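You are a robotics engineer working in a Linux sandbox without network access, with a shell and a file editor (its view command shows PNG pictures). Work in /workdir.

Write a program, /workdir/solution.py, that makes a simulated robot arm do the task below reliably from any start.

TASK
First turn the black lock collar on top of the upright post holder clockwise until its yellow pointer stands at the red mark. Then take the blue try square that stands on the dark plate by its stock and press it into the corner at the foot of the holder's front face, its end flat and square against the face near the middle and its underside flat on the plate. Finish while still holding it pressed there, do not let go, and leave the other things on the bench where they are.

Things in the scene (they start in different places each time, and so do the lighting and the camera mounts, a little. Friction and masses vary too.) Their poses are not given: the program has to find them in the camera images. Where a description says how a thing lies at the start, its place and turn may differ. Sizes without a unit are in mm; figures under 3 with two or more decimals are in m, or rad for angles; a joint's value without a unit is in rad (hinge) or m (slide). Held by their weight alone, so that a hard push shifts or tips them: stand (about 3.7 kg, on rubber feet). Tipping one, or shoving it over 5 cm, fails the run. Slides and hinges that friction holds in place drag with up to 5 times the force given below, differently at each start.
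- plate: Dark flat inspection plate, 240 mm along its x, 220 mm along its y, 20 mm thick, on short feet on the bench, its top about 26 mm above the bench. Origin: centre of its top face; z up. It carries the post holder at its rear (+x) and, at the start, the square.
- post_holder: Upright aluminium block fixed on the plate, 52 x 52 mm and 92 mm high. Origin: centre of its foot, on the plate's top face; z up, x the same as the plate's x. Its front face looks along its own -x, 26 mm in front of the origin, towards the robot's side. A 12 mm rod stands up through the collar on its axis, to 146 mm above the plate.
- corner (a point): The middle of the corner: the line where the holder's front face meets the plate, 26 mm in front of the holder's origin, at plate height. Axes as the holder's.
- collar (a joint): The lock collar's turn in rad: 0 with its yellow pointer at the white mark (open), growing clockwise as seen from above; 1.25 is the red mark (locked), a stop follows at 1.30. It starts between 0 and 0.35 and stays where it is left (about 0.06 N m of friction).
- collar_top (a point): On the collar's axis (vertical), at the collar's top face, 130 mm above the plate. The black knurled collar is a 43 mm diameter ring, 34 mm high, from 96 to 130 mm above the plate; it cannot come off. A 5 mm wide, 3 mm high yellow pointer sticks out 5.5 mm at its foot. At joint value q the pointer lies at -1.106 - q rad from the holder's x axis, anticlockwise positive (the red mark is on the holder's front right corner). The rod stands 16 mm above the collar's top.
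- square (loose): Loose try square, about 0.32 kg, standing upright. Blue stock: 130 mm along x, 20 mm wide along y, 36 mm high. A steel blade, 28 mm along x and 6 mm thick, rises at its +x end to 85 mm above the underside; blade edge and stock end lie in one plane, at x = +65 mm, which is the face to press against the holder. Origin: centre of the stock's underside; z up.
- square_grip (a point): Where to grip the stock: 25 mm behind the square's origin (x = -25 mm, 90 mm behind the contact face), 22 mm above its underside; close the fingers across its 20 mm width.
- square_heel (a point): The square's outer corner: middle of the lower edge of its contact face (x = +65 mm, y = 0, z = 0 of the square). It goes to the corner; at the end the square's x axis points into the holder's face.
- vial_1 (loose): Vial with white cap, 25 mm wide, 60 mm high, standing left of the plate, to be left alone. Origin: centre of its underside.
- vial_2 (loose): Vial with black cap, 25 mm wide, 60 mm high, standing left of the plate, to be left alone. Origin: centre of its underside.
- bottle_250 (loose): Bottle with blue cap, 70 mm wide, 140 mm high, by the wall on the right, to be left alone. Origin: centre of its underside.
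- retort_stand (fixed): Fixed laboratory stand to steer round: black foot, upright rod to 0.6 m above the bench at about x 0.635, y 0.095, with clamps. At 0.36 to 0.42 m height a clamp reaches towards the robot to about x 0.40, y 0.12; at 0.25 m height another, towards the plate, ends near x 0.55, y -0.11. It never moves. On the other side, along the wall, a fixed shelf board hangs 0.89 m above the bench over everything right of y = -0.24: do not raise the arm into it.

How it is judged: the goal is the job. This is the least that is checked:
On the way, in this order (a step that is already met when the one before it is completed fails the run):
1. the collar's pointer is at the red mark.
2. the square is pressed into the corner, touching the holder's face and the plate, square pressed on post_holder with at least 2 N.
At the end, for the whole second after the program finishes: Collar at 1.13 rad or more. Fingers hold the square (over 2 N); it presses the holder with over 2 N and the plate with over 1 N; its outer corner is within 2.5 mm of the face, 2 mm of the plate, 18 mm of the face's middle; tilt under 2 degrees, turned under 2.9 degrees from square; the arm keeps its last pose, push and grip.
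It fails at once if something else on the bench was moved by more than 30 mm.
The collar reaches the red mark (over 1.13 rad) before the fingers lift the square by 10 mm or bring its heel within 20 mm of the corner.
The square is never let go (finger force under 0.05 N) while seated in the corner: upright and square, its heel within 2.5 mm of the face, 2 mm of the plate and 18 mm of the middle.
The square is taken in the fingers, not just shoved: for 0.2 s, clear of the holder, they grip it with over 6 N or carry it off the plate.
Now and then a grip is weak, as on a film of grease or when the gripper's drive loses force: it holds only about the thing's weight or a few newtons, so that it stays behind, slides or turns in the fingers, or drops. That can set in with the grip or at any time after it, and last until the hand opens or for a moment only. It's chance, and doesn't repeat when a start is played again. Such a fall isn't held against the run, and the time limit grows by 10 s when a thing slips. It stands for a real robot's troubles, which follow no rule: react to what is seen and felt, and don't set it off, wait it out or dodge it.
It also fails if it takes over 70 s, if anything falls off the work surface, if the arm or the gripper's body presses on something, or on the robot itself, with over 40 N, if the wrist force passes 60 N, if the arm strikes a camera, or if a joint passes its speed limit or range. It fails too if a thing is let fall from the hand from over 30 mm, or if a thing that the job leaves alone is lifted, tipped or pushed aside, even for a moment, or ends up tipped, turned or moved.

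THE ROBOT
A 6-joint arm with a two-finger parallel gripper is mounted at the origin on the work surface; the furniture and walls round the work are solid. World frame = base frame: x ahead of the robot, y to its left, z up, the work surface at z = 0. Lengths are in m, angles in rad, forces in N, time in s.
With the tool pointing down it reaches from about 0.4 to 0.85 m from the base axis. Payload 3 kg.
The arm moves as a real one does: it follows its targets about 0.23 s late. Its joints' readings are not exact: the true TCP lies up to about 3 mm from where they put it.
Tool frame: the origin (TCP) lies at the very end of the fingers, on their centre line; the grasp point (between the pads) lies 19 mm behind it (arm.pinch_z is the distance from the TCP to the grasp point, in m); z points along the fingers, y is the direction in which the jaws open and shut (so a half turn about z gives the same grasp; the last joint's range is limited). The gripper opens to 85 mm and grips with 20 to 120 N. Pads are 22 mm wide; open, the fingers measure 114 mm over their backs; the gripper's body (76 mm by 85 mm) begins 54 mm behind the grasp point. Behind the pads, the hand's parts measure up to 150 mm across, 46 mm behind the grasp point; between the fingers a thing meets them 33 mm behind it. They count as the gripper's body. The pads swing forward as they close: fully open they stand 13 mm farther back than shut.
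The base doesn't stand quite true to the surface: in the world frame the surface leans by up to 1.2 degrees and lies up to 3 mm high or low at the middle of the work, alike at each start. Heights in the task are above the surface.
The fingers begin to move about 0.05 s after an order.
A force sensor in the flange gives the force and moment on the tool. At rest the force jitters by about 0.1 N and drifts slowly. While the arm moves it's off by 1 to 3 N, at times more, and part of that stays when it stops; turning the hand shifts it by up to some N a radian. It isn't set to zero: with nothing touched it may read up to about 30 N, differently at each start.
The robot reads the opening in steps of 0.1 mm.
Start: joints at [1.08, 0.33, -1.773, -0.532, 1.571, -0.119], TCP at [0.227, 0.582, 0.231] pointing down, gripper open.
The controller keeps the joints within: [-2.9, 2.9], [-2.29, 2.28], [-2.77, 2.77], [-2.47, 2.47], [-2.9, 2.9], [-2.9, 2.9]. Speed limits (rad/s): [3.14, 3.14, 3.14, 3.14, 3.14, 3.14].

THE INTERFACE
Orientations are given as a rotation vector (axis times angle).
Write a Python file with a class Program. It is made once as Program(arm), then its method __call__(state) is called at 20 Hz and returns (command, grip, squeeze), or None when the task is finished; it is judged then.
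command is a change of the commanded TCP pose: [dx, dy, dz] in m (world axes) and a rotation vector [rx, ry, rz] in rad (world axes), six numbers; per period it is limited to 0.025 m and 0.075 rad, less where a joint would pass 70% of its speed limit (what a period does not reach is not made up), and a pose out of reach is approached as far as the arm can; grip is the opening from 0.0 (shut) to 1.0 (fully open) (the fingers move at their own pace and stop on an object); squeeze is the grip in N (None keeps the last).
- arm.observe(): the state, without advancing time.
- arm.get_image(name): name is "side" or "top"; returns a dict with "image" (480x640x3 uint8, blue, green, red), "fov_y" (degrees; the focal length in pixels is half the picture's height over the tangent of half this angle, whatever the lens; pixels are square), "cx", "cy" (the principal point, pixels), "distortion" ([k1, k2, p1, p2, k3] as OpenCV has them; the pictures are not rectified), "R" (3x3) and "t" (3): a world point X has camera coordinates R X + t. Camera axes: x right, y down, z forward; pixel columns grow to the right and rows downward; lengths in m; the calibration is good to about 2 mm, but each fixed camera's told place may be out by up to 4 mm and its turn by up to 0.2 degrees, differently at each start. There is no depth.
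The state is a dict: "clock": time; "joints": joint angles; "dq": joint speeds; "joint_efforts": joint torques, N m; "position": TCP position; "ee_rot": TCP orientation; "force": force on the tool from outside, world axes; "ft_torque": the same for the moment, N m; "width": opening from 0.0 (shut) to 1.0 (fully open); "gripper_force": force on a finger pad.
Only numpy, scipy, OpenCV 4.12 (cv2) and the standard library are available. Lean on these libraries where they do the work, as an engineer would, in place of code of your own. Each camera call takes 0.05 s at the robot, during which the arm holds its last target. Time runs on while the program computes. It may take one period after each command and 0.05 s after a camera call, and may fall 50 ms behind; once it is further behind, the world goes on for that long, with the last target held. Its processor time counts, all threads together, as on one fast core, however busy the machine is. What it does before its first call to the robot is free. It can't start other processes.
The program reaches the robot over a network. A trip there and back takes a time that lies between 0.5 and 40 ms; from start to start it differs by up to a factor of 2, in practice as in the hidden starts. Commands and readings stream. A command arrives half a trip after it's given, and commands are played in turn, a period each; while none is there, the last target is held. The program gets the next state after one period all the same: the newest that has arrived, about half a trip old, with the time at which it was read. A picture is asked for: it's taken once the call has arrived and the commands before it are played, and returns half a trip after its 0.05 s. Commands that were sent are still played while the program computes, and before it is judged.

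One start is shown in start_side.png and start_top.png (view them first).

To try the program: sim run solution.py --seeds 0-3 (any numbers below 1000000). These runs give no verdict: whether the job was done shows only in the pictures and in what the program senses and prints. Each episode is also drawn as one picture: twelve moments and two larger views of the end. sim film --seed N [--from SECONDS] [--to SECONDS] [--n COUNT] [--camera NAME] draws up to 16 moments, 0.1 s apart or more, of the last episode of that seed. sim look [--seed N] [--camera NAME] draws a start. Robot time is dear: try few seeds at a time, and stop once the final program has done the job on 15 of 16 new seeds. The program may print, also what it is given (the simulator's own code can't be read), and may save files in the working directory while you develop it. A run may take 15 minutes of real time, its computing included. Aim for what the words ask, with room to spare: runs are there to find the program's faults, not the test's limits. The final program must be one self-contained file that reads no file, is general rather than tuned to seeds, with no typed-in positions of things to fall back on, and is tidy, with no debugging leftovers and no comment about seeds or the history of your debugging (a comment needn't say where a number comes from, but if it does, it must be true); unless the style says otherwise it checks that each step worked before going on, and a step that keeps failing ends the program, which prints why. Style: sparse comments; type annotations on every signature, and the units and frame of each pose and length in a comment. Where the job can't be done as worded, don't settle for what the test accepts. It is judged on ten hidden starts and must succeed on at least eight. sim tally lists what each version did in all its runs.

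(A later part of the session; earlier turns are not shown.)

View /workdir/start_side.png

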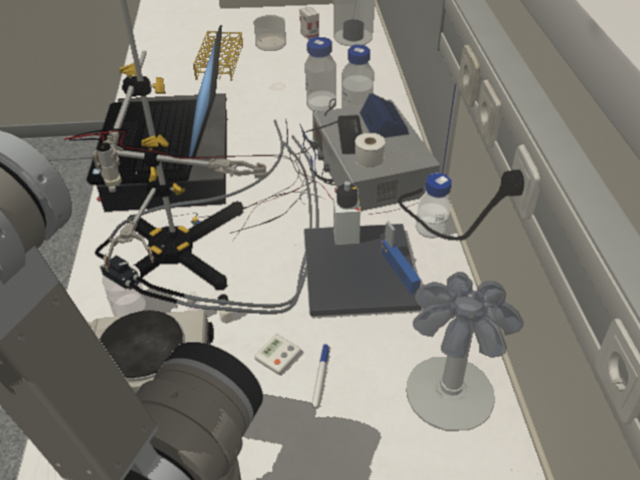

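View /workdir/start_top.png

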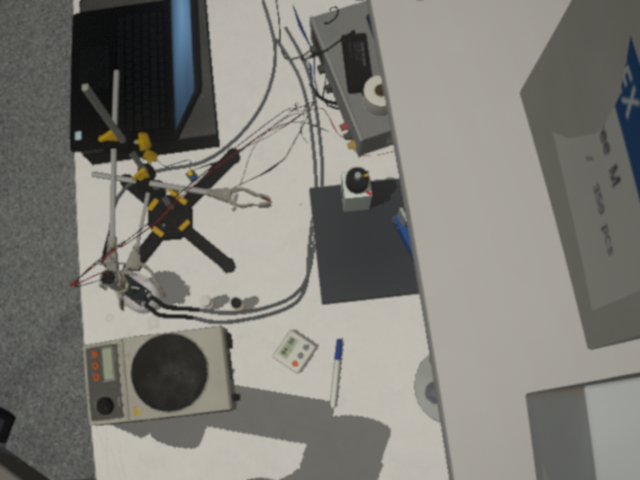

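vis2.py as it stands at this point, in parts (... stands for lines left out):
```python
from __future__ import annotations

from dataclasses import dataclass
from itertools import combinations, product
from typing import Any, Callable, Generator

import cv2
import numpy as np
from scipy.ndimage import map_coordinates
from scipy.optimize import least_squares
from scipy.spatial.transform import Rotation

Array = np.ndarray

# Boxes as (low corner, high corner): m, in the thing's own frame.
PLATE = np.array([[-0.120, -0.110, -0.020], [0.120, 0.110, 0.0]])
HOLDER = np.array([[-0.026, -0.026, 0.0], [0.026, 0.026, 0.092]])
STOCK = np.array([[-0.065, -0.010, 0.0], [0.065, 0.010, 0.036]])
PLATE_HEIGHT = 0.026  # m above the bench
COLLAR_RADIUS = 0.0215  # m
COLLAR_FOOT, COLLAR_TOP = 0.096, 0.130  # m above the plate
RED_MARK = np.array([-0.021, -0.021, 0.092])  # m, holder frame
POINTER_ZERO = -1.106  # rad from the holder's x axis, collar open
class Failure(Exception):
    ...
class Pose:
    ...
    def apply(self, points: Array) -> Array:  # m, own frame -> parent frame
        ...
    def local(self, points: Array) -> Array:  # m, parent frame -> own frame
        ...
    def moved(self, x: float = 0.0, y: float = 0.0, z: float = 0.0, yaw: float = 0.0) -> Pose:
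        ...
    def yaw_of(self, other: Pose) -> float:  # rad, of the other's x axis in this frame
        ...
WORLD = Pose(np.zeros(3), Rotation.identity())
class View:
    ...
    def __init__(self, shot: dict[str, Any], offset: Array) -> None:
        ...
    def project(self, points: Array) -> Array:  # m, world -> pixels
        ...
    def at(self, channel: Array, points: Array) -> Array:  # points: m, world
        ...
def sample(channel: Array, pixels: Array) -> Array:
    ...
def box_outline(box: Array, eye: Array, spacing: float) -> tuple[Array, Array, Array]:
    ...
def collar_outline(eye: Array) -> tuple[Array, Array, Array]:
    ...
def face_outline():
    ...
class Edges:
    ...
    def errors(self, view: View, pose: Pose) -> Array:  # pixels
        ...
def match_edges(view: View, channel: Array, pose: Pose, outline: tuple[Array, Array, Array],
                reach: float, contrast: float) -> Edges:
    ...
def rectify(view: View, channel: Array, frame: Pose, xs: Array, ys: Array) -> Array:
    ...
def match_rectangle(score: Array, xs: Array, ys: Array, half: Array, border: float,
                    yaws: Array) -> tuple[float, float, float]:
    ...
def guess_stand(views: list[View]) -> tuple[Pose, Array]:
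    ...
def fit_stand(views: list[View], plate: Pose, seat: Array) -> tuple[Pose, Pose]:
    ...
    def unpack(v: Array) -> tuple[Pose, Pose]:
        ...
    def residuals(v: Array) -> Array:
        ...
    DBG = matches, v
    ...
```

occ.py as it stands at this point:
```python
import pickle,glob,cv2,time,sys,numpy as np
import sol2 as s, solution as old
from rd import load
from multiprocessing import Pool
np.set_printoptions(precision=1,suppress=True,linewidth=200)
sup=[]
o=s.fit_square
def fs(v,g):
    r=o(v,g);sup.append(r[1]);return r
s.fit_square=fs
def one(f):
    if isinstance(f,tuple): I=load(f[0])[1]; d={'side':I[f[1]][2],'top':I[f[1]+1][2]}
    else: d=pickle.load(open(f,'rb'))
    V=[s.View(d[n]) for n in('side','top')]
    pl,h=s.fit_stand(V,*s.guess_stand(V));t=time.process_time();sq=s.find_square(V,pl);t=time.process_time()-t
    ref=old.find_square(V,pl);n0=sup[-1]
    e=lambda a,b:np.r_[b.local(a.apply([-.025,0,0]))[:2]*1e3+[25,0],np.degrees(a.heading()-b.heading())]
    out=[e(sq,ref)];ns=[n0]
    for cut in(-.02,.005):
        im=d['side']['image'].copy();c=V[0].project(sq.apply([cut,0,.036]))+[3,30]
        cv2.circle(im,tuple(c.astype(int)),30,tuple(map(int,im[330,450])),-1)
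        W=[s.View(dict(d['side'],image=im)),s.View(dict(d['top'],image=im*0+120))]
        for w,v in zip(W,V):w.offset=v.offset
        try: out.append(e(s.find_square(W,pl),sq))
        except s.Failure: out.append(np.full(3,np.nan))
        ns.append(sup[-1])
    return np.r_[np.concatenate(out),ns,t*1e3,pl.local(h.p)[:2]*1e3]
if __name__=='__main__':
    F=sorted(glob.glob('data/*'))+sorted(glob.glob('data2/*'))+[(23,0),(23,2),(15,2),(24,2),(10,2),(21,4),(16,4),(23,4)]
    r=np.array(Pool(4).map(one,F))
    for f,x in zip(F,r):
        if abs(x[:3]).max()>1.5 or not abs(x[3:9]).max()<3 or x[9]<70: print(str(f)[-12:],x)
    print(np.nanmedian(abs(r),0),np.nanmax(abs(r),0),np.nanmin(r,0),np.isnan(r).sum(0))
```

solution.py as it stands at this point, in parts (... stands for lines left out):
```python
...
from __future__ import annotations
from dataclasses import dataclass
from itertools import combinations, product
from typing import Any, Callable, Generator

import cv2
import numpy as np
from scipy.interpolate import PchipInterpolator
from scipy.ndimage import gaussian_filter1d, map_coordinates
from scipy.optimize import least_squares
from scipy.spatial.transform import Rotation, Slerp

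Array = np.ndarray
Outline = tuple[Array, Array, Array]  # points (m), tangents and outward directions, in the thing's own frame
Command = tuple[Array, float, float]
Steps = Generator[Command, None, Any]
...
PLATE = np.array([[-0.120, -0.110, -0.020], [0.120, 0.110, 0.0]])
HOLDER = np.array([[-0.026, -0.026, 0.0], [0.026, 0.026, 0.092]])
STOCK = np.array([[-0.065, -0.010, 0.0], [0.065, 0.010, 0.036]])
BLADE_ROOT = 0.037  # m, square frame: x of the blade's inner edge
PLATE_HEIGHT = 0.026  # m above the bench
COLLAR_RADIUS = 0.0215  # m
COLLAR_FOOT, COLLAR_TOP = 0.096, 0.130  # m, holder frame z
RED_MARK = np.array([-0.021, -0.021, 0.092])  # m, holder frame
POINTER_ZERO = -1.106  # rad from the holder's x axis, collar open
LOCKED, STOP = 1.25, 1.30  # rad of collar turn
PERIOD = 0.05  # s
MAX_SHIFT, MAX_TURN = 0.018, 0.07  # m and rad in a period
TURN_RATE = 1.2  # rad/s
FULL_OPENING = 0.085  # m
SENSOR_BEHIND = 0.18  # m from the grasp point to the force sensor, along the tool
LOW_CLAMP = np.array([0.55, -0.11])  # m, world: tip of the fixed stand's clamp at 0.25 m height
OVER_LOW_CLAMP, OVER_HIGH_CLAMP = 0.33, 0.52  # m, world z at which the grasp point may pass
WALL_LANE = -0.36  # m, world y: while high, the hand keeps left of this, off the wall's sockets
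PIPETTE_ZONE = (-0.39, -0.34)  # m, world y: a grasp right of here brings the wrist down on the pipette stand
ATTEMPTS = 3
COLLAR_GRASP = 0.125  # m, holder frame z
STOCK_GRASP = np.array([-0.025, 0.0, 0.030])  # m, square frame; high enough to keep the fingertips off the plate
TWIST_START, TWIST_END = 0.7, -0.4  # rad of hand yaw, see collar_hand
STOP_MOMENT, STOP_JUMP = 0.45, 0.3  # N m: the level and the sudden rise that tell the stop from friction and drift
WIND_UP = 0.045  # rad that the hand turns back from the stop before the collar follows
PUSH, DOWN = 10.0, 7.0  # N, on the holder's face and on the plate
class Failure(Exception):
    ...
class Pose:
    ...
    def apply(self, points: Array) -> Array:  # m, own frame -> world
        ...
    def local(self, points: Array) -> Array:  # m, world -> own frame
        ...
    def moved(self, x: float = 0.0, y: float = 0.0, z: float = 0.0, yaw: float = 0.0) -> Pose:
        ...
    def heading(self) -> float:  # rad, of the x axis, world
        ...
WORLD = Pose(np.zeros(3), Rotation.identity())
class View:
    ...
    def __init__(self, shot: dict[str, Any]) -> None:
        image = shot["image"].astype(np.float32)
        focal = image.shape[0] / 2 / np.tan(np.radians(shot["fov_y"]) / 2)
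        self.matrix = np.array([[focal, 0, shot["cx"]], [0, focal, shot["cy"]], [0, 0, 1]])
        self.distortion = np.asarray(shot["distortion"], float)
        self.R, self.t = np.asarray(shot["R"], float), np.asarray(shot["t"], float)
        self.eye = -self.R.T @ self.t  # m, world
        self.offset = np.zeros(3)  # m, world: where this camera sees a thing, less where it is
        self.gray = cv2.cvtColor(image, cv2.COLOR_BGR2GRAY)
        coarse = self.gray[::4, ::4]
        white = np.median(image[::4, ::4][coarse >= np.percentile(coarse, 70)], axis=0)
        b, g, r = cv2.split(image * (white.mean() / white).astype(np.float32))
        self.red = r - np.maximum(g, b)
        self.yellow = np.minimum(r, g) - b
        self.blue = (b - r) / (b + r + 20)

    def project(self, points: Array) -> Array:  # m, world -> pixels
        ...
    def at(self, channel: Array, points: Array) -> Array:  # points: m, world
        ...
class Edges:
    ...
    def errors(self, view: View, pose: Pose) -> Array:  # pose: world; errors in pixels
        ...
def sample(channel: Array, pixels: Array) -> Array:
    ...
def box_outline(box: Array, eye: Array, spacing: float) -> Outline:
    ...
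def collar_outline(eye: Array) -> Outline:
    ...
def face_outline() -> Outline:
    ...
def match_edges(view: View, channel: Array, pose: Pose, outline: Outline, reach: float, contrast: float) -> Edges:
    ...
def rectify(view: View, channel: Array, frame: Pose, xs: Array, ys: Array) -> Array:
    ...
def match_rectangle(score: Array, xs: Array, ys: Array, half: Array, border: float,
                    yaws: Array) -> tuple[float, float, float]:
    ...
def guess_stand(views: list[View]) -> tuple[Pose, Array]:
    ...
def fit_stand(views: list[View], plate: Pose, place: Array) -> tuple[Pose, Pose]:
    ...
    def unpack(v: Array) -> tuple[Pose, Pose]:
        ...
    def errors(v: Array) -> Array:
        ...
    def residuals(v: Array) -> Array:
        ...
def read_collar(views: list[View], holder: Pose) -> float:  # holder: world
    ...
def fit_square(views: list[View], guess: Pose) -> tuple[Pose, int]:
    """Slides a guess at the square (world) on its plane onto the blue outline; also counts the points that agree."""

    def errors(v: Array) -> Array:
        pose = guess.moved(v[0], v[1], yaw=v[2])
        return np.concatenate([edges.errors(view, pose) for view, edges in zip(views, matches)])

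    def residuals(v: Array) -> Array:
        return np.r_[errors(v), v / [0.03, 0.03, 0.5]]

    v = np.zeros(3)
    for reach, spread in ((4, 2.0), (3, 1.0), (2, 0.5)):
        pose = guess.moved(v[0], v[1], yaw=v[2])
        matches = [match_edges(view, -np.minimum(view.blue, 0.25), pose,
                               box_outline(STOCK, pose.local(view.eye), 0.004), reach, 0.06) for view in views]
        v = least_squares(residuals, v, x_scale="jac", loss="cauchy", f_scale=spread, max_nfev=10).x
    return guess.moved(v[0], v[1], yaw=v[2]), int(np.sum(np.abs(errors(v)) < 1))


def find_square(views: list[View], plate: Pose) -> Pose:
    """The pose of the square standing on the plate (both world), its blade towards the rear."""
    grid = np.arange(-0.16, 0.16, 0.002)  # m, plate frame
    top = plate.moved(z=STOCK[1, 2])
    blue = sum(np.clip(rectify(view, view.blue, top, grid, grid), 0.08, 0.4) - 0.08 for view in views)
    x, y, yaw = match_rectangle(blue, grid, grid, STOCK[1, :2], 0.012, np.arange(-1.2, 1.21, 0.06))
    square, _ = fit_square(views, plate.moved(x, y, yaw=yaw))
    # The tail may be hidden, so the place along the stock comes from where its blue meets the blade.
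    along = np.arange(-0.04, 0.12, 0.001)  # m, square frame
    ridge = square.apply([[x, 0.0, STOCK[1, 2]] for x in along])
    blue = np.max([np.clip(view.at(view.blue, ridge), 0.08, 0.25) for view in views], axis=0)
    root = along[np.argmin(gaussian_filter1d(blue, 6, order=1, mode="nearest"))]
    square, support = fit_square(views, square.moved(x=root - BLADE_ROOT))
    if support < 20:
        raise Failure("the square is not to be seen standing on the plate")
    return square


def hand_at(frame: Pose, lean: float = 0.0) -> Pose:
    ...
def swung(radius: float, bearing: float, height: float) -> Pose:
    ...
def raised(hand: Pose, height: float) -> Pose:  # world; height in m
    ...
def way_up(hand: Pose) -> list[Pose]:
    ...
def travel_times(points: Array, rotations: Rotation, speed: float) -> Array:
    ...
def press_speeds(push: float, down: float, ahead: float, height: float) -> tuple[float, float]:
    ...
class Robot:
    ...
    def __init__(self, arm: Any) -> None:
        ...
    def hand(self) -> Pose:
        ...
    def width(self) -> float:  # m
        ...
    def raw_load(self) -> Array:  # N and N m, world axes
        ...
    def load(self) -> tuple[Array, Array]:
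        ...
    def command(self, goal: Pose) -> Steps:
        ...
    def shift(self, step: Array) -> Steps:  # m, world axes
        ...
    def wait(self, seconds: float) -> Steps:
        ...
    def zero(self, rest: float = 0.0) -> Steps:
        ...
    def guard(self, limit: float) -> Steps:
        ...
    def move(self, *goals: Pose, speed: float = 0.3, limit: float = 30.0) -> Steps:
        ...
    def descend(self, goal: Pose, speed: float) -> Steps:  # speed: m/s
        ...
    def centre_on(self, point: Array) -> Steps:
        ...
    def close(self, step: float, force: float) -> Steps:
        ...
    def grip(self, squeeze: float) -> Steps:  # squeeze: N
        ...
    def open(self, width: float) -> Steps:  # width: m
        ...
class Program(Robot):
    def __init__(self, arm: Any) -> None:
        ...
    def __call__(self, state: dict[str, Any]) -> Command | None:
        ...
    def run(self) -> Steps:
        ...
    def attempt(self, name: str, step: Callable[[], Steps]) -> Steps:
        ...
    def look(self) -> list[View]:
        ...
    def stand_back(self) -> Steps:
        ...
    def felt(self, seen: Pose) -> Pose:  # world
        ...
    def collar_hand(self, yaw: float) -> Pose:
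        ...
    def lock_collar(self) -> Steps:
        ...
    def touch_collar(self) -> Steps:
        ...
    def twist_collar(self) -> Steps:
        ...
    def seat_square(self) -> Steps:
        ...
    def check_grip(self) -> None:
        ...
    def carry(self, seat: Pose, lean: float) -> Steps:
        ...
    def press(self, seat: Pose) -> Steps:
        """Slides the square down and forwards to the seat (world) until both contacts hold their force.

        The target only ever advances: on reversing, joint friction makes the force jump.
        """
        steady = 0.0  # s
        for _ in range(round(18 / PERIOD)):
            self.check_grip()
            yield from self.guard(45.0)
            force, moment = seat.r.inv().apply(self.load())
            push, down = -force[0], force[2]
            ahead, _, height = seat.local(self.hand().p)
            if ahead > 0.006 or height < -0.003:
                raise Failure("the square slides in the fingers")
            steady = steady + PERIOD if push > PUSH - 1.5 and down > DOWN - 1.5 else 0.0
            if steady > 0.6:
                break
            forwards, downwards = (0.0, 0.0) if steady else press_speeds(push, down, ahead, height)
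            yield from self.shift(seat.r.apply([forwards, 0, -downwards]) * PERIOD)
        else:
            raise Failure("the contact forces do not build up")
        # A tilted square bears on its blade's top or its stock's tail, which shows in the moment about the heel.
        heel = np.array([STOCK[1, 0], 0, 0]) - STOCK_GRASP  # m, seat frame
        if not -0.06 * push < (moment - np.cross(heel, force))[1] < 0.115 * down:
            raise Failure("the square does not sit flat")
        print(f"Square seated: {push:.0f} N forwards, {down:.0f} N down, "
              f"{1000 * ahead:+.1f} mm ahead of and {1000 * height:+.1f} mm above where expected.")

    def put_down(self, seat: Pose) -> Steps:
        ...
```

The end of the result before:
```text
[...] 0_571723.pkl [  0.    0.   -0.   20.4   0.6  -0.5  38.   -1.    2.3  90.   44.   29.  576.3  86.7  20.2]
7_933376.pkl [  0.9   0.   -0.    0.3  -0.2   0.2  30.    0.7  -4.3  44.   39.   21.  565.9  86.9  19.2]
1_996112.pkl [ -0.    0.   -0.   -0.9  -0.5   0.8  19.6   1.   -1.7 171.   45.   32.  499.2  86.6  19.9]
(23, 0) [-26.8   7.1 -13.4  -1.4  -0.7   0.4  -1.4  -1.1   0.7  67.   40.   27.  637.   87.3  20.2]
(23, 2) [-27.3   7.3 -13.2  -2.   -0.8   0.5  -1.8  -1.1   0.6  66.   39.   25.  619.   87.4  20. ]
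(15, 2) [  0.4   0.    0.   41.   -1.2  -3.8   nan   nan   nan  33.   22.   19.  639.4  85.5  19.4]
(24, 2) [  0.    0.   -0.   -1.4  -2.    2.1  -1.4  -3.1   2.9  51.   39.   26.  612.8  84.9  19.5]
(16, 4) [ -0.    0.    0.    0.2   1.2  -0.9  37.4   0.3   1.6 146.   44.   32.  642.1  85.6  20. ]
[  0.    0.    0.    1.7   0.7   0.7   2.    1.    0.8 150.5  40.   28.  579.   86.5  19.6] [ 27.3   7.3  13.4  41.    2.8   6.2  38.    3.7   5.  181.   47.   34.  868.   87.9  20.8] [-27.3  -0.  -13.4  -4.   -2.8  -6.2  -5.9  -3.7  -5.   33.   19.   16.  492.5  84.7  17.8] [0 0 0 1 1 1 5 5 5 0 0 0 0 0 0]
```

```bash
cd /workdir; python3 - <<'E'
s=open('sol2.py').read()
def rep(a,b):
    global s
    assert s.count(a)==1,a
    s=s.replace(a,b)
rep('''    square, support = fit_square(views, plate.moved(x, y, yaw=yaw))
''','''    square, _ = fit_square(views, plate.moved(x, y, yaw=yaw))
    # The place along the stock comes from where the blue of its top meets the blade.
    along = np.arange(-0.04, 0.12, 0.001)  # m, square frame
    ridge = np.clip(side.at(side.blue, square.apply([[x, 0.0, STOCK[1, 2]] for x in along])), 0.08, 0.25)
    root = along[np.argmin(gaussian_filter1d(ridge, 6, order=1, mode="nearest"))]
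    square, support = fit_square(views, square.moved(x=root - BLADE[0, 0]))
''')
rep("import map_coordinates","import gaussian_filter1d, map_coordinates")
rep("np.arange(-0.9, 0.91, 0.04)","np.arange(-0.9, 0.91, 0.05)")
rep("support < 20","support < 15")
open('sol2.py','w').write(s)
E
sed -i 's/abs(x\[3:9\]).max()<3/abs(x[3:9]).max()<4.5/' occ.py; OMP_NUM_THREADS=1 python3 occ.py
```

```text
data/c11.pkl [ -0.    0.   -0.   -1.4   0.6  -0.6  -9.5   1.3  -1.  140.   38.   23.  488.6  86.8  20.3]
data/c2.pkl [ -0.   -0.    0.   -9.9   1.4  -1.   -1.6   1.2  -0.3 138.   36.   24.  531.4  85.9  19.7]
data/c3.pkl [  0.    0.   -0.    1.    2.4  -0.9   1.3   5.   -3.5 151.   34.   33.  487.8  86.7  19.7]
data/c7.pkl [ -0.   -0.    0.   -7.6  -0.3   0.4  -6.8  -0.3   0.2 149.   40.   24.  530.3  87.5  20.5]
data/c8.pkl [ -0.    0.    0.   -7.6   0.5  -0.5  -7.6   1.8  -1.6 145.   27.   20.  524.9  86.7  19.1]
6_459173.pkl [ -0.   -0.    0.   -1.5  -1.8   1.9  -1.4  -3.2   3.   50.   39.   26.  496.5  85.   19.5]
7_504182.pkl [  0.    0.    0.   -1.6   0.3  -0.1   0.3   6.5  -7.8 123.   40.   16.  734.9  87.   19.3]
6_891741.pkl [ 27.1  -0.5  -3.7 -27.   -1.2   3.7   nan   nan   nan  25.   21.   14.  619.6  85.6  19.2]
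6_110706.pkl [ -0.    0.   -0.   -9.2  -0.1   0.5  -9.9  -0.5   0.7 164.   37.   24.  607.2  87.3  18.6]
7_933376.pkl [  0.9  -0.   -0.    0.   -0.2   0.2  -0.   -0.4   0.2  43.   39.   24.  470.4  86.9  19.2]
(23, 0) [-26.9   7.1 -13.4  -1.4  -0.7   0.4  -1.4  -1.1   0.7  68.   40.   27.  602.   87.3  20.2]
(23, 2) [-27.3   7.3 -13.2  -2.   -0.8   0.5  -1.8  -1.    0.5  67.   39.   25.  495.7  87.4  20. ]
(15, 2) [ 27.3  -0.5  -3.6 -27.   -1.1   3.5   nan   nan   nan  25.   21.   14.  548.4  85.5  19.4]
(24, 2) [ -0.   -0.    0.   -1.3  -1.9   2.   -1.2  -2.9   2.6  51.   40.   27.  467.6  84.9  19.5]
(23, 4) [ -0.    0.    0.   -4.5  -0.3   0.3  -4.2  -0.6   0.4 168.   38.   24.  635.9  87.2  20. ]
[  0.    0.    0.    1.4   0.8   0.7   1.4   1.2   1.  150.5  40.   28.  547.9  86.5  19.6] [ 27.3   7.3  13.4  27.    2.8   3.7   9.9   6.5   7.8 181.   48.   35.  823.3  87.9  20.8] [-27.3  -0.5 -13.4 -27.   -2.8  -1.6  -9.9  -3.8  -7.8  25.   21.   14.  458.7  84.7  17.8] [0 0 0 0 0 0 2 2 2 0 0 0 0 0 0]
```

```bash
cd /workdir; python3 - <<'E'
s=open('sol2.py').read()
def rep(a,b):
    global s
    assert s.count(a)==1,a
    s=s.replace(a,b)
rep('''        self.blue = (b - r) / (b + r + 20)
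''','''        self.blue = (b - r) / (b + r + 20)
        self.lit_blue = (b - r) / white.mean()
''')
rep("for view, edges in zip(views, matches)])","for view, edges in matches])")
rep('''        matches = [match_edges(view, -np.minimum(view.blue, 0.25), pose,
                               box_outline(STOCK, pose.local(view.eye), 0.004), reach, 0.06) for view in views]
''','''        matches = [(view, match_edges(view, -channel, pose, box_outline(box, pose.local(view.eye), 0.004), reach, 0.06))
                   for view in views for box, channel in ((STOCK, np.minimum(view.blue, 0.25)), (top, view.lit_blue))]
''')
rep('''    v = np.zeros(3)
    for reach''','''    top = STOCK + [[0, 0, 0.0355], [0, 0, 0]]  # m, square frame: the top face, whose edges show when the sides are dark
    v = np.zeros(3)
    for reach''')
rep('''    ridge = np.clip(side.at(side.blue, square.apply([[x, 0.0, STOCK[1, 2]] for x in along])), 0.08, 0.25)
''','''    lines = square.apply([[[x, y, STOCK[1, 2]] for x in along] for y in (-0.002, 0.0, 0.002)])
    ridge = np.clip(side.at(side.blue, lines).min(axis=0), 0.08, 0.25)
''')
rep("support < 15","support < 30")
open('sol2.py','w').write(s)
E
OMP_NUM_THREADS=1 python3 occ.py
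```

```text
data/c5.pkl [ -2.5  -0.4  -0.2   0.6  -0.    0.4   0.6  -0.    0.4 309.   90.   63.  853.7  85.   20.1]
3_356630.pkl [ -2.2   1.   -0.   -0.5  -0.   -0.1  -0.5   0.8  -0.7 294.   89.   61.  699.7  86.7  20.8]
3_635958.pkl [ -1.7   0.5   0.2   0.2  -0.1   0.3   0.2  -0.2   0.3 314.   95.   68.  683.4  85.6  18.7]
6_891741.pkl [  5.5   0.3   0.1  -0.   -0.1   0.1  -6.   -0.1   0.2  90.   73.   50.  711.5  85.6  19.2]
(23, 0) [-27.1   7.6 -13.   -1.   -0.   -0.5  -1.3  -0.6  -0.1 126.   78.   52.  684.1  87.3  20.2]
(23, 2) [-27.9   7.8 -12.5  -1.1   0.1  -0.9  -1.2  -0.2  -0.7 122.   78.   51.  684.6  87.4  20. ]
(21, 4) [ -2.   -0.2   0.1   0.4   0.6  -0.3   0.4   1.3  -0.7 322.   96.   67.  612.6  85.   20.1]
[  0.7   0.5   0.1   0.6   0.3   0.2   0.8   0.6   0.4 291.   86.   61.  672.1  86.5  19.6] [ 27.9   7.8  13.    4.2   1.    1.5   6.    2.3   2.2 333.   96.   70.  865.2  87.9  20.8] [-27.9  -0.6 -13.   -4.2  -1.   -0.9  -6.   -2.3  -1.1  88.   71.   47.  494.3  84.7  17.8] [0 0 0 0 0 0 0 0 0 0 0 0 0 0 0]
```

```bash
cd /workdir; sed 's/if ahead > 0.006 or/if ahead > 0.008 or/' sol2.py > solution.py; awk 'length>120' solution.py; md5sum solution.py; sim run solution.py --seeds 2001-2001; sim run solution.py --seeds 3000-3003
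```

```text
6f5585ebc3c87425468db082cde606bd  solution.py
seed 2001: ran (36.08 s, 0.97 s of it while the program computed)
  peaks (forces smoothed over 0.04 s; joint_speed as a share of its limit): {'wrist_N': 28.3, 'joint_speed': 0.37}
  printed:
    Collar locked: the pointer is seen at 1.26 rad.
    Square seated: 12 N forwards, 23 N down, -2.2 mm ahead of and -0.4 mm above where expected.
seed 2001 drawn, picture: /workdir/pics/film_87_2001.png
1 run
seed 3000: ran (56.8 s, 2.23 s of it while the program computed)
  peaks (forces smoothed over 0.04 s; joint_speed as a share of its limit): {'wrist_N': 30.52, 'joint_speed': 0.38}
  printed:
    Collar locked: the pointer is seen at 1.25 rad.
    At 40 s the square slides in the fingers; seating the square again.
    Square seated: 16 N forwards, 24 N down, -0.0 mm ahead of and +0.0 mm above where expected.
seed 3001: ran (37.28 s, 1.4 s of it while the program computed)
  peaks (forces smoothed over 0.04 s; joint_speed as a share of its limit): {'wrist_N': 23.4, 'joint_speed': 0.37}
  printed:
    Collar locked: the pointer is seen at 1.25 rad.
    Square seated: 13 N forwards, 20 N down, +1.2 mm ahead of and +0.4 mm above where expected.
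seed 3002: ran (37.58 s, 1.75 s of it while the program computed)
  peaks (forces smoothed over 0.04 s; joint_speed as a share of its limit): {'wrist_N': 21.56, 'joint_speed': 0.37}
  printed:
    Collar locked: the pointer is seen at 1.26 rad.
    Square seated: 13 N forwards, 20 N down, -0.2 mm ahead of and -0.1 mm above where expected.
seed 3003: ran (36.43 s, 1.53 s of it while the program computed)
  peaks (forces smoothed over 0.04 s; joint_speed as a share of its limit): {'wrist_N': 28.9, 'joint_speed': 0.37}
  printed:
    Collar locked: the pointer is seen at 1.24 rad.
    Square seated: 16 N forwards, 24 N down, +0.0 mm ahead of and -0.1 mm above where expected.
seed 3000 drawn, picture: /workdir/pics/film_91_3000.png
seed 3001 drawn, picture: /workdir/pics/film_91_3001.png
seed 3002 drawn, picture: /workdir/pics/film_91_3002.png
seed 3003 drawn, picture: /workdir/pics/film_91_3003.png
4 run
```

```bash
cd /workdir; sim film --seed 3000 --from 37 --to 44 --n 8 --camera top; cat solution.py log_tail.py > dev.py; sim run dev.py --seeds 3000-3000
```

```text
picture: /workdir/pics/part_0_3000.png
seed 3000: ran (37.59 s, 1.17 s of it while the program computed)
  peaks (forces smoothed over 0.04 s; joint_speed as a share of its limit): {'wrist_N': 30.98, 'joint_speed': 0.37}
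  printed:
    log 26
    Collar locked: the pointer is seen at 1.26 rad.
    Square seated: 16 N forwards, 22 N down, +0.7 mm ahead of and +1.2 mm above where expected.
    hold 36.2667 [-15.6   1.3  22.5] pitch 1.63 in -0.93 2.59 corr [-1.973 -3.758  0.   ] rot [-0.016 -0.154 -0.001]
seed 3000 drawn, picture: /workdir/pics/film_92_3000.png
1 run
```

View /workdir/pics/part_0_3000.png

```bash
cd /workdir; sim run solution.py --seeds 3004-3007 | grep -v drawn
```

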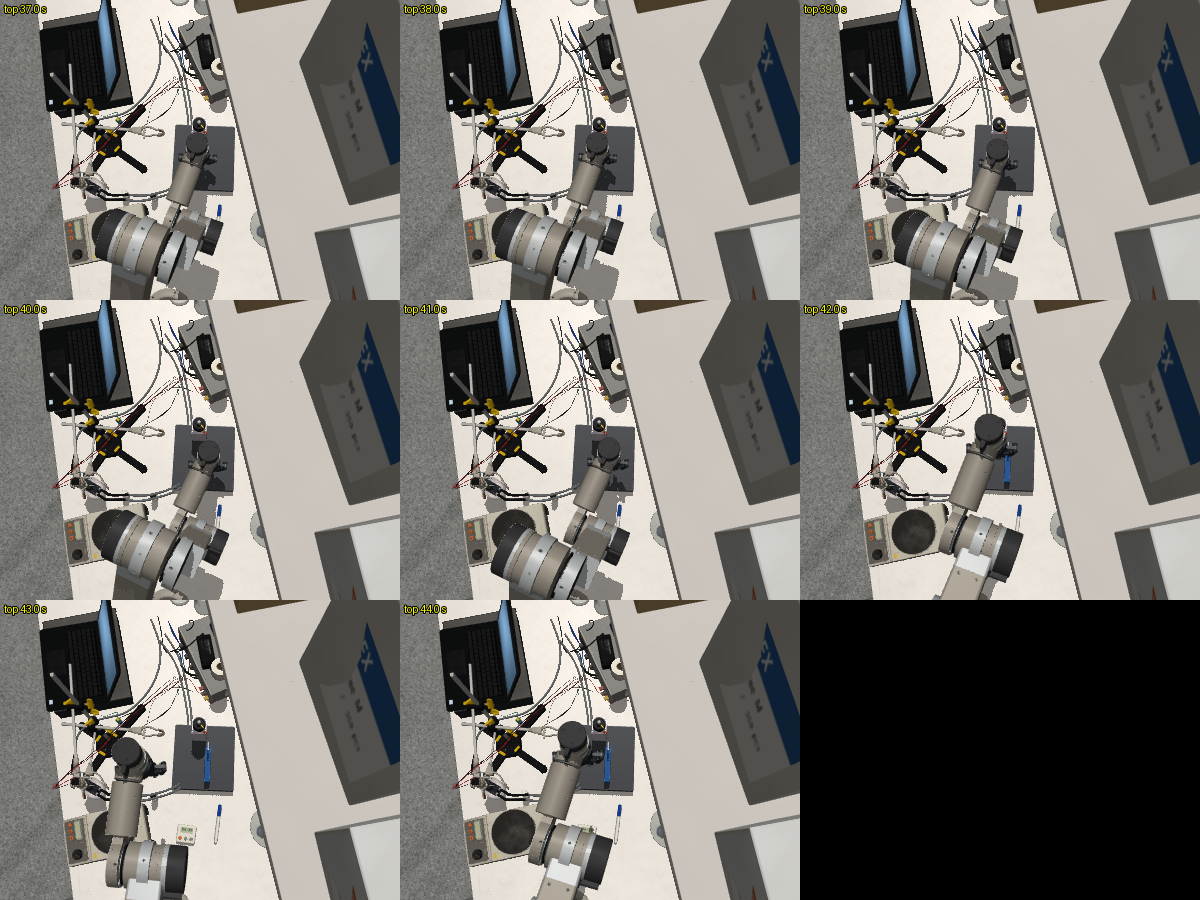

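```text
seed 3004: ran (37.28 s, 1.18 s of it while the program computed)
  peaks (forces smoothed over 0.04 s; joint_speed as a share of its limit): {'wrist_N': 24.45, 'joint_speed': 0.37}
  printed:
    Collar locked: the pointer is seen at 1.25 rad.
    Square seated: 15 N forwards, 23 N down, +1.0 mm ahead of and +0.3 mm above where expected.
seed 3005: ran (35.37 s, 1.56 s of it while the program computed)
  peaks (forces smoothed over 0.04 s; joint_speed as a share of its limit): {'wrist_N': 24.9, 'joint_speed': 0.37}
  printed:
    Collar locked: the pointer is seen at 1.25 rad.
    Square seated: 15 N forwards, 23 N down, +0.6 mm ahead of and +0.1 mm above where expected.
seed 3006: ran (36.45 s, 1.52 s of it while the program computed)
  peaks (forces smoothed over 0.04 s; joint_speed as a share of its limit): {'wrist_N': 22.81, 'joint_speed': 0.37}
  printed:
    Collar locked: the pointer is seen at 1.31 rad.
    Square seated: 15 N forwards, 20 N down, -0.2 mm ahead of and +0.7 mm above where expected.
seed 3007: ran (36.23 s, 1.62 s of it while the program computed)
  peaks (forces smoothed over 0.04 s; joint_speed as a share of its limit): {'wrist_N': 27.56, 'joint_speed': 0.37}
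  printed:
    Collar locked: the pointer is seen at 1.26 rad.
    Square seated: 13 N forwards, 19 N down, +1.2 mm ahead of and +5.3 mm above where expected.
4 run
```

```bash
cd /workdir; sim run solution.py --seeds 3008-3011 | grep -v drawn; sim run solution.py --seeds 3012-3015 | grep -v drawn; ls -t pics | head -14
```

```text
seed 3008: ran (70.94 s, 2.71 s of it while the program computed)
  peaks (forces smoothed over 0.04 s; joint_speed as a share of its limit): {'wrist_N': 23.4, 'joint_speed': 0.37}
  printed:
    Collar locked: the pointer is seen at 1.26 rad.
    At 36 s the square slides in the fingers; seating the square again.
    At 54 s the square slides in the fingers; seating the square again.
    Square seated: 14 N forwards, 22 N down, +0.3 mm ahead of and +0.1 mm above where expected.
seed 3009: ran (37.38 s, 1.47 s of it while the program computed)
  peaks (forces smoothed over 0.04 s; joint_speed as a share of its limit): {'wrist_N': 26.22, 'joint_speed': 0.37}
  printed:
    Collar locked: the pointer is seen at 1.27 rad.
    Square seated: 16 N forwards, 24 N down, +1.0 mm ahead of and +0.0 mm above where expected.
seed 3010: ran (36.86 s, 1.57 s of it while the program computed)
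  peaks (forces smoothed over 0.04 s; joint_speed as a share of its limit): {'wrist_N': 25.67, 'joint_speed': 0.37}
  printed:
    Collar locked: the pointer is seen at 1.23 rad.
    Square seated: 14 N forwards, 21 N down, -0.1 mm ahead of and -0.0 mm above where expected.
seed 3011: ran (49.32 s, 2.11 s of it while the program computed)
  peaks (forces smoothed over 0.04 s; joint_speed as a share of its limit): {'wrist_N': 24.8, 'joint_speed': 0.37}
  printed:
    Collar locked: the pointer is seen at 1.25 rad.
    At 32 s the fingers hold only 12 N at 20 mm; seating the square again.
    Square seated: 15 N forwards, 21 N down, -0.1 mm ahead of and +0.1 mm above where expected.
4 run
seed 3012: ran (36.78 s, 1.07 s of it while the program computed)
  peaks (forces smoothed over 0.04 s; joint_speed as a share of its limit): {'wrist_N': 28.83, 'joint_speed': 0.37}
  printed:
    Collar locked: the pointer is seen at 1.25 rad.
    Square seated: 15 N forwards, 21 N down, +1.2 mm ahead of and +2.4 mm above where expected.
seed 3013: ran (37.64 s, 1.48 s of it while the program computed)
  peaks (forces smoothed over 0.04 s; joint_speed as a share of its limit): {'wrist_N': 27.8, 'joint_speed': 0.41}
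  printed:
    Collar locked: the pointer is seen at 1.24 rad.
    Square seated: 15 N forwards, 27 N down, -0.1 mm ahead of and -0.1 mm above where expected.
seed 3014: ran (37.29 s, 1.22 s of it while the program computed)
  peaks (forces smoothed over 0.04 s; joint_speed as a share of its limit): {'wrist_N': 18.72, 'joint_speed': 0.42}
  printed:
    Collar locked: the pointer is seen at 1.24 rad.
    Square seated: 13 N forwards, 17 N down, -0.8 mm ahead of and +0.9 mm above where expected.
seed 3015: ran (55.84 s, 1.46 s of it while the program computed)
  peaks (forces smoothed over 0.04 s; joint_speed as a share of its limit): {'wrist_N': 22.13, 'joint_speed': 0.37}
  printed:
    Collar locked: the pointer is seen at 1.27 rad.
    At 38 s the square slides in the fingers; seating the square again.
    Square seated: 12 N forwards, 19 N down, -0.0 mm ahead of and +0.1 mm above where expected.
4 run
film_104_3015.png
film_104_3014.png
film_104_3013.png
film_104_3012.png
film_100_3011.png
film_100_3010.png
film_100_3009.png
film_100_3008.png
film_96_3007.png
film_96_3006.png
film_96_3005.png
film_96_3004.png
film_92_3000.png
part_0_3000.png
```

View /workdir/pics/film_96_3007.png

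View /workdir/pics/film_100_3008.png

```bash
cd /workdir; sim run dev.py --seeds 3007-3008 | grep -v drawn; md5sum solution.py; sim tally solution.py | tail -30
```

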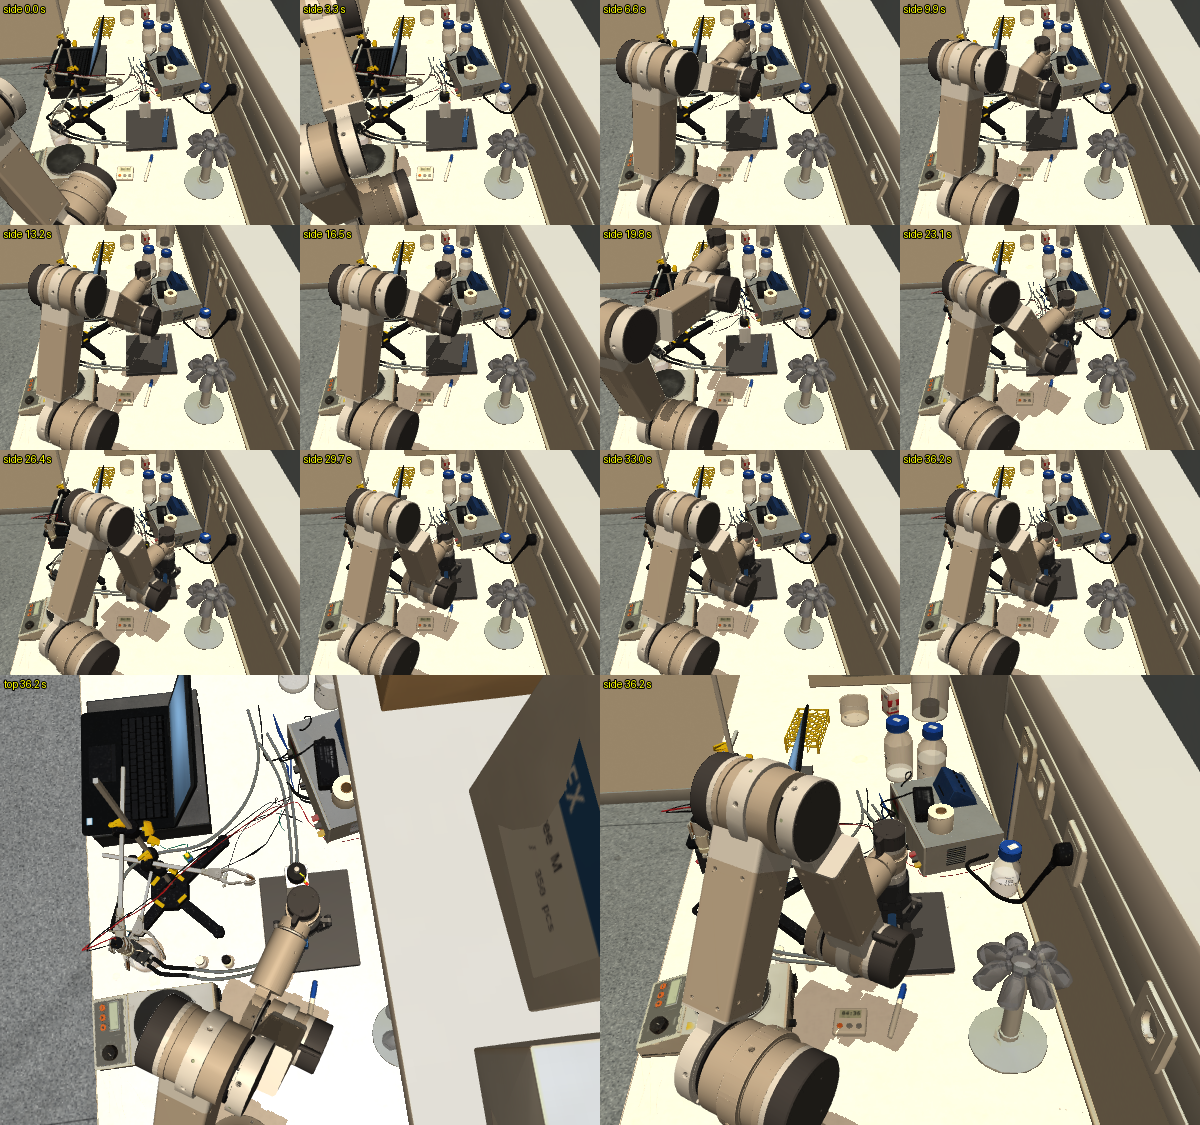

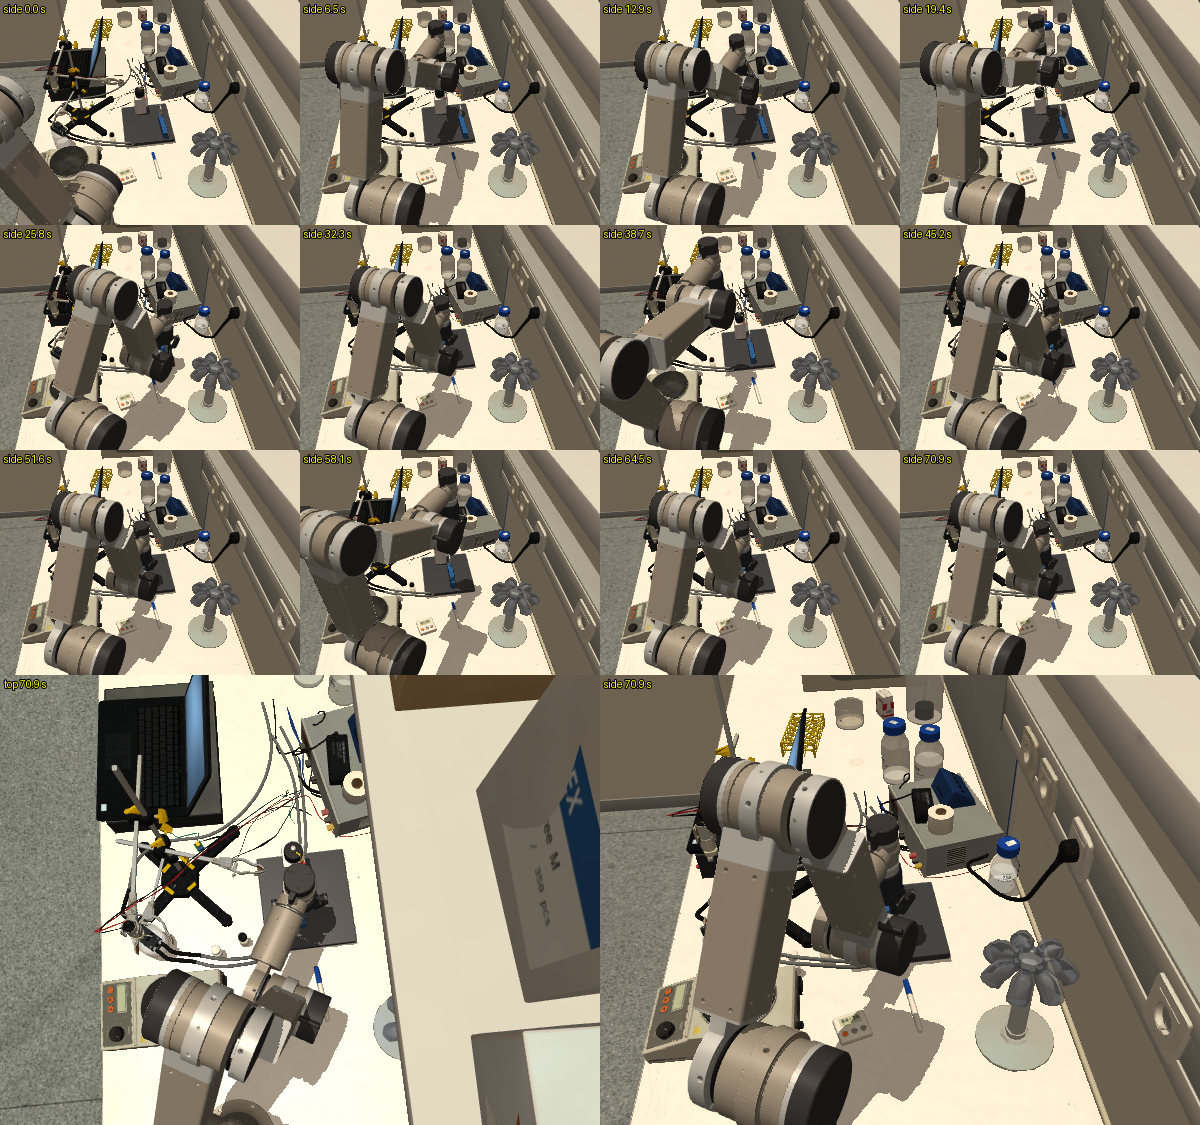

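```text
seed 3007: ran (36.62 s, 1.16 s of it while the program computed)
  peaks (forces smoothed over 0.04 s; joint_speed as a share of its limit): {'wrist_N': 23.47, 'joint_speed': 0.37}
  printed:
    log 27
    Collar locked: the pointer is seen at 1.26 rad.
    Square seated: 14 N forwards, 21 N down, +0.9 mm ahead of and +0.3 mm above where expected.
    hold 35.3 [-14.4   3.6  21.1] pitch 1.39 in -0.86 2.43 corr [-0.993 -2.186  0.   ] rot [-0.037 -0.142 -0.014]
seed 3008: ran (37.29 s, 1.37 s of it while the program computed)
  peaks (forces smoothed over 0.04 s; joint_speed as a share of its limit): {'wrist_N': 22.09, 'joint_speed': 0.37}
  printed:
    log 28
    Collar locked: the pointer is seen at 1.25 rad.
    Square seated: 13 N forwards, 19 N down, +0.3 mm ahead of and +0.5 mm above where expected.
    hold 35.975 [-13.1   3.7  19.3] pitch 1.29 in -0.79 2.22 corr [-4.813  0.256  0.   ] rot [-0.129 -0.077 -0.004]
2 run
6f5585ebc3c87425468db082cde606bd  solution.py
versions 1-10: 70 runs
version 11, dev.py: 2 runs, on seeds 111,120; peak wrist force 43 N, highest fall 0 mm, largest shift of a thing to be left alone 1 mm
version 12, devf.py: 1 runs, on seeds 2; peak wrist force 22 N, highest fall 0 mm, largest shift of a thing to be left alone 1 mm
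version 13, devf.py: 1 runs, on seeds 3; peak wrist force 23 N, highest fall 0 mm, largest shift of a thing to be left alone 1 mm
version 14, dev.py: 1 runs, on seeds 111; peak wrist force 26 N, highest fall 0 mm, largest shift of a thing to be left alone 0 mm
version 15, dev.py: 1 runs, on seeds 111; peak wrist force 21 N, highest fall 0 mm, largest shift of a thing to be left alone 0 mm
version 16, devf.py: 1 runs, on seeds 4; peak wrist force 21 N, highest fall 0 mm, largest shift of a thing to be left alone 1 mm
version 17, devf.py: 1 runs, on seeds 5; peak wrist force 24 N, highest fall 0 mm, largest shift of a thing to be left alone 0 mm
version 18, solution.py: 4 runs, on seeds 2000-2003; peak wrist force 28 N, highest fall 0 mm, largest shift of a thing to be left alone 1 mm
version 19, dev.py: 1 runs, on seeds 2001; peak wrist force 21 N, highest fall 0 mm, largest shift of a thing to be left alone 1 mm
version 20, dev.py: 3 runs, on seeds 111,2000-2001; peak wrist force 28 N, highest fall 0 mm, largest shift of a thing to be left alone 1 mm
version 21, solution.py as it stands: 17 runs, on seeds 2001,3000-3015; peak wrist force 30 N, highest fall 0 mm, largest shift of a thing to be left alone 1 mm
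version 22, dev.py: 3 runs, on seeds 3000,3007-3008; peak wrist force 31 N, highest fall 0 mm, largest shift of a thing to be left alone 1 mm
```

```bash
cd /workdir; sim tally capture2.py | grep -i capture; sim tally capture.py | grep -i capture; python3 - <<'E'
import ast
t=ast.parse(open('solution.py').read())
print('unannotated:',[n.name for n in ast.walk(t) if isinstance(n,ast.FunctionDef) and (n.returns is None or any(a.annotation is None and a.arg!='self' for a in n.args.args))])
names={n.id for n in ast.walk(t) if isinstance(n,ast.Name) and isinstance(n.ctx,ast.Load)}|{n.attr for n in ast.walk(t) if isinstance(n,ast.Attribute)}
print('unused:',[n.name for n in ast.walk(t) if isinstance(n,ast.FunctionDef) and n.name not in names and not n.name.startswith('__')],[a.name for n in t.body if isinstance(n,ast.ImportFrom) for a in n.names if a.name not in names])
E
grep -nE "seed|debug|pickle|DBG" solution.py; wc -l solution.py; mkdir -p dev_files; mv $(ls *.py *.png | grep -vE '^(solution.py|start_)') data data2 logs dev_files/; rm -rf __pycache__; ls
```

```text
unannotated: []
unused: [] ['annotations']
668 solution.py
dev_files
pics
solution.py
start_side.png
start_top.png
```

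```bash
cd /workdir; sim tally dev_files/capture2.py | head -8; sim tally | head -4
```

```text
versions 1-10: 70 runs
version 11, dev.py: 2 runs, on seeds 111,120; peak wrist force 43 N, highest fall 0 mm, largest shift of a thing to be left alone 1 mm
version 12, devf.py: 1 runs, on seeds 2; peak wrist force 22 N, highest fall 0 mm, largest shift of a thing to be left alone 1 mm
version 13, devf.py: 1 runs, on seeds 3; peak wrist force 23 N, highest fall 0 mm, largest shift of a thing to be left alone 1 mm
version 14, dev.py: 1 runs, on seeds 111; peak wrist force 26 N, highest fall 0 mm, largest shift of a thing to be left alone 0 mm
version 15, dev.py: 1 runs, on seeds 111; peak wrist force 21 N, highest fall 0 mm, largest shift of a thing to be left alone 0 mm
version 16, devf.py: 1 runs, on seeds 4; peak wrist force 21 N, highest fall 0 mm, largest shift of a thing to be left alone 1 mm
version 17, devf.py: 1 runs, on seeds 5; peak wrist force 24 N, highest fall 0 mm, largest shift of a thing to be left alone 0 mm
versions 1-10: 70 runs
version 11, dev.py: 2 runs, on seeds 111,120; peak wrist force 43 N, highest fall 0 mm, largest shift of a thing to be left alone 1 mm
version 12, devf.py: 1 runs, on seeds 2; peak wrist force 22 N, highest fall 0 mm, largest shift of a thing to be left alone 1 mm
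version 13, devf.py: 1 runs, on seeds 3; peak wrist force 23 N, highest fall 0 mm, largest shift of a thing to be left alone 1 mm
```

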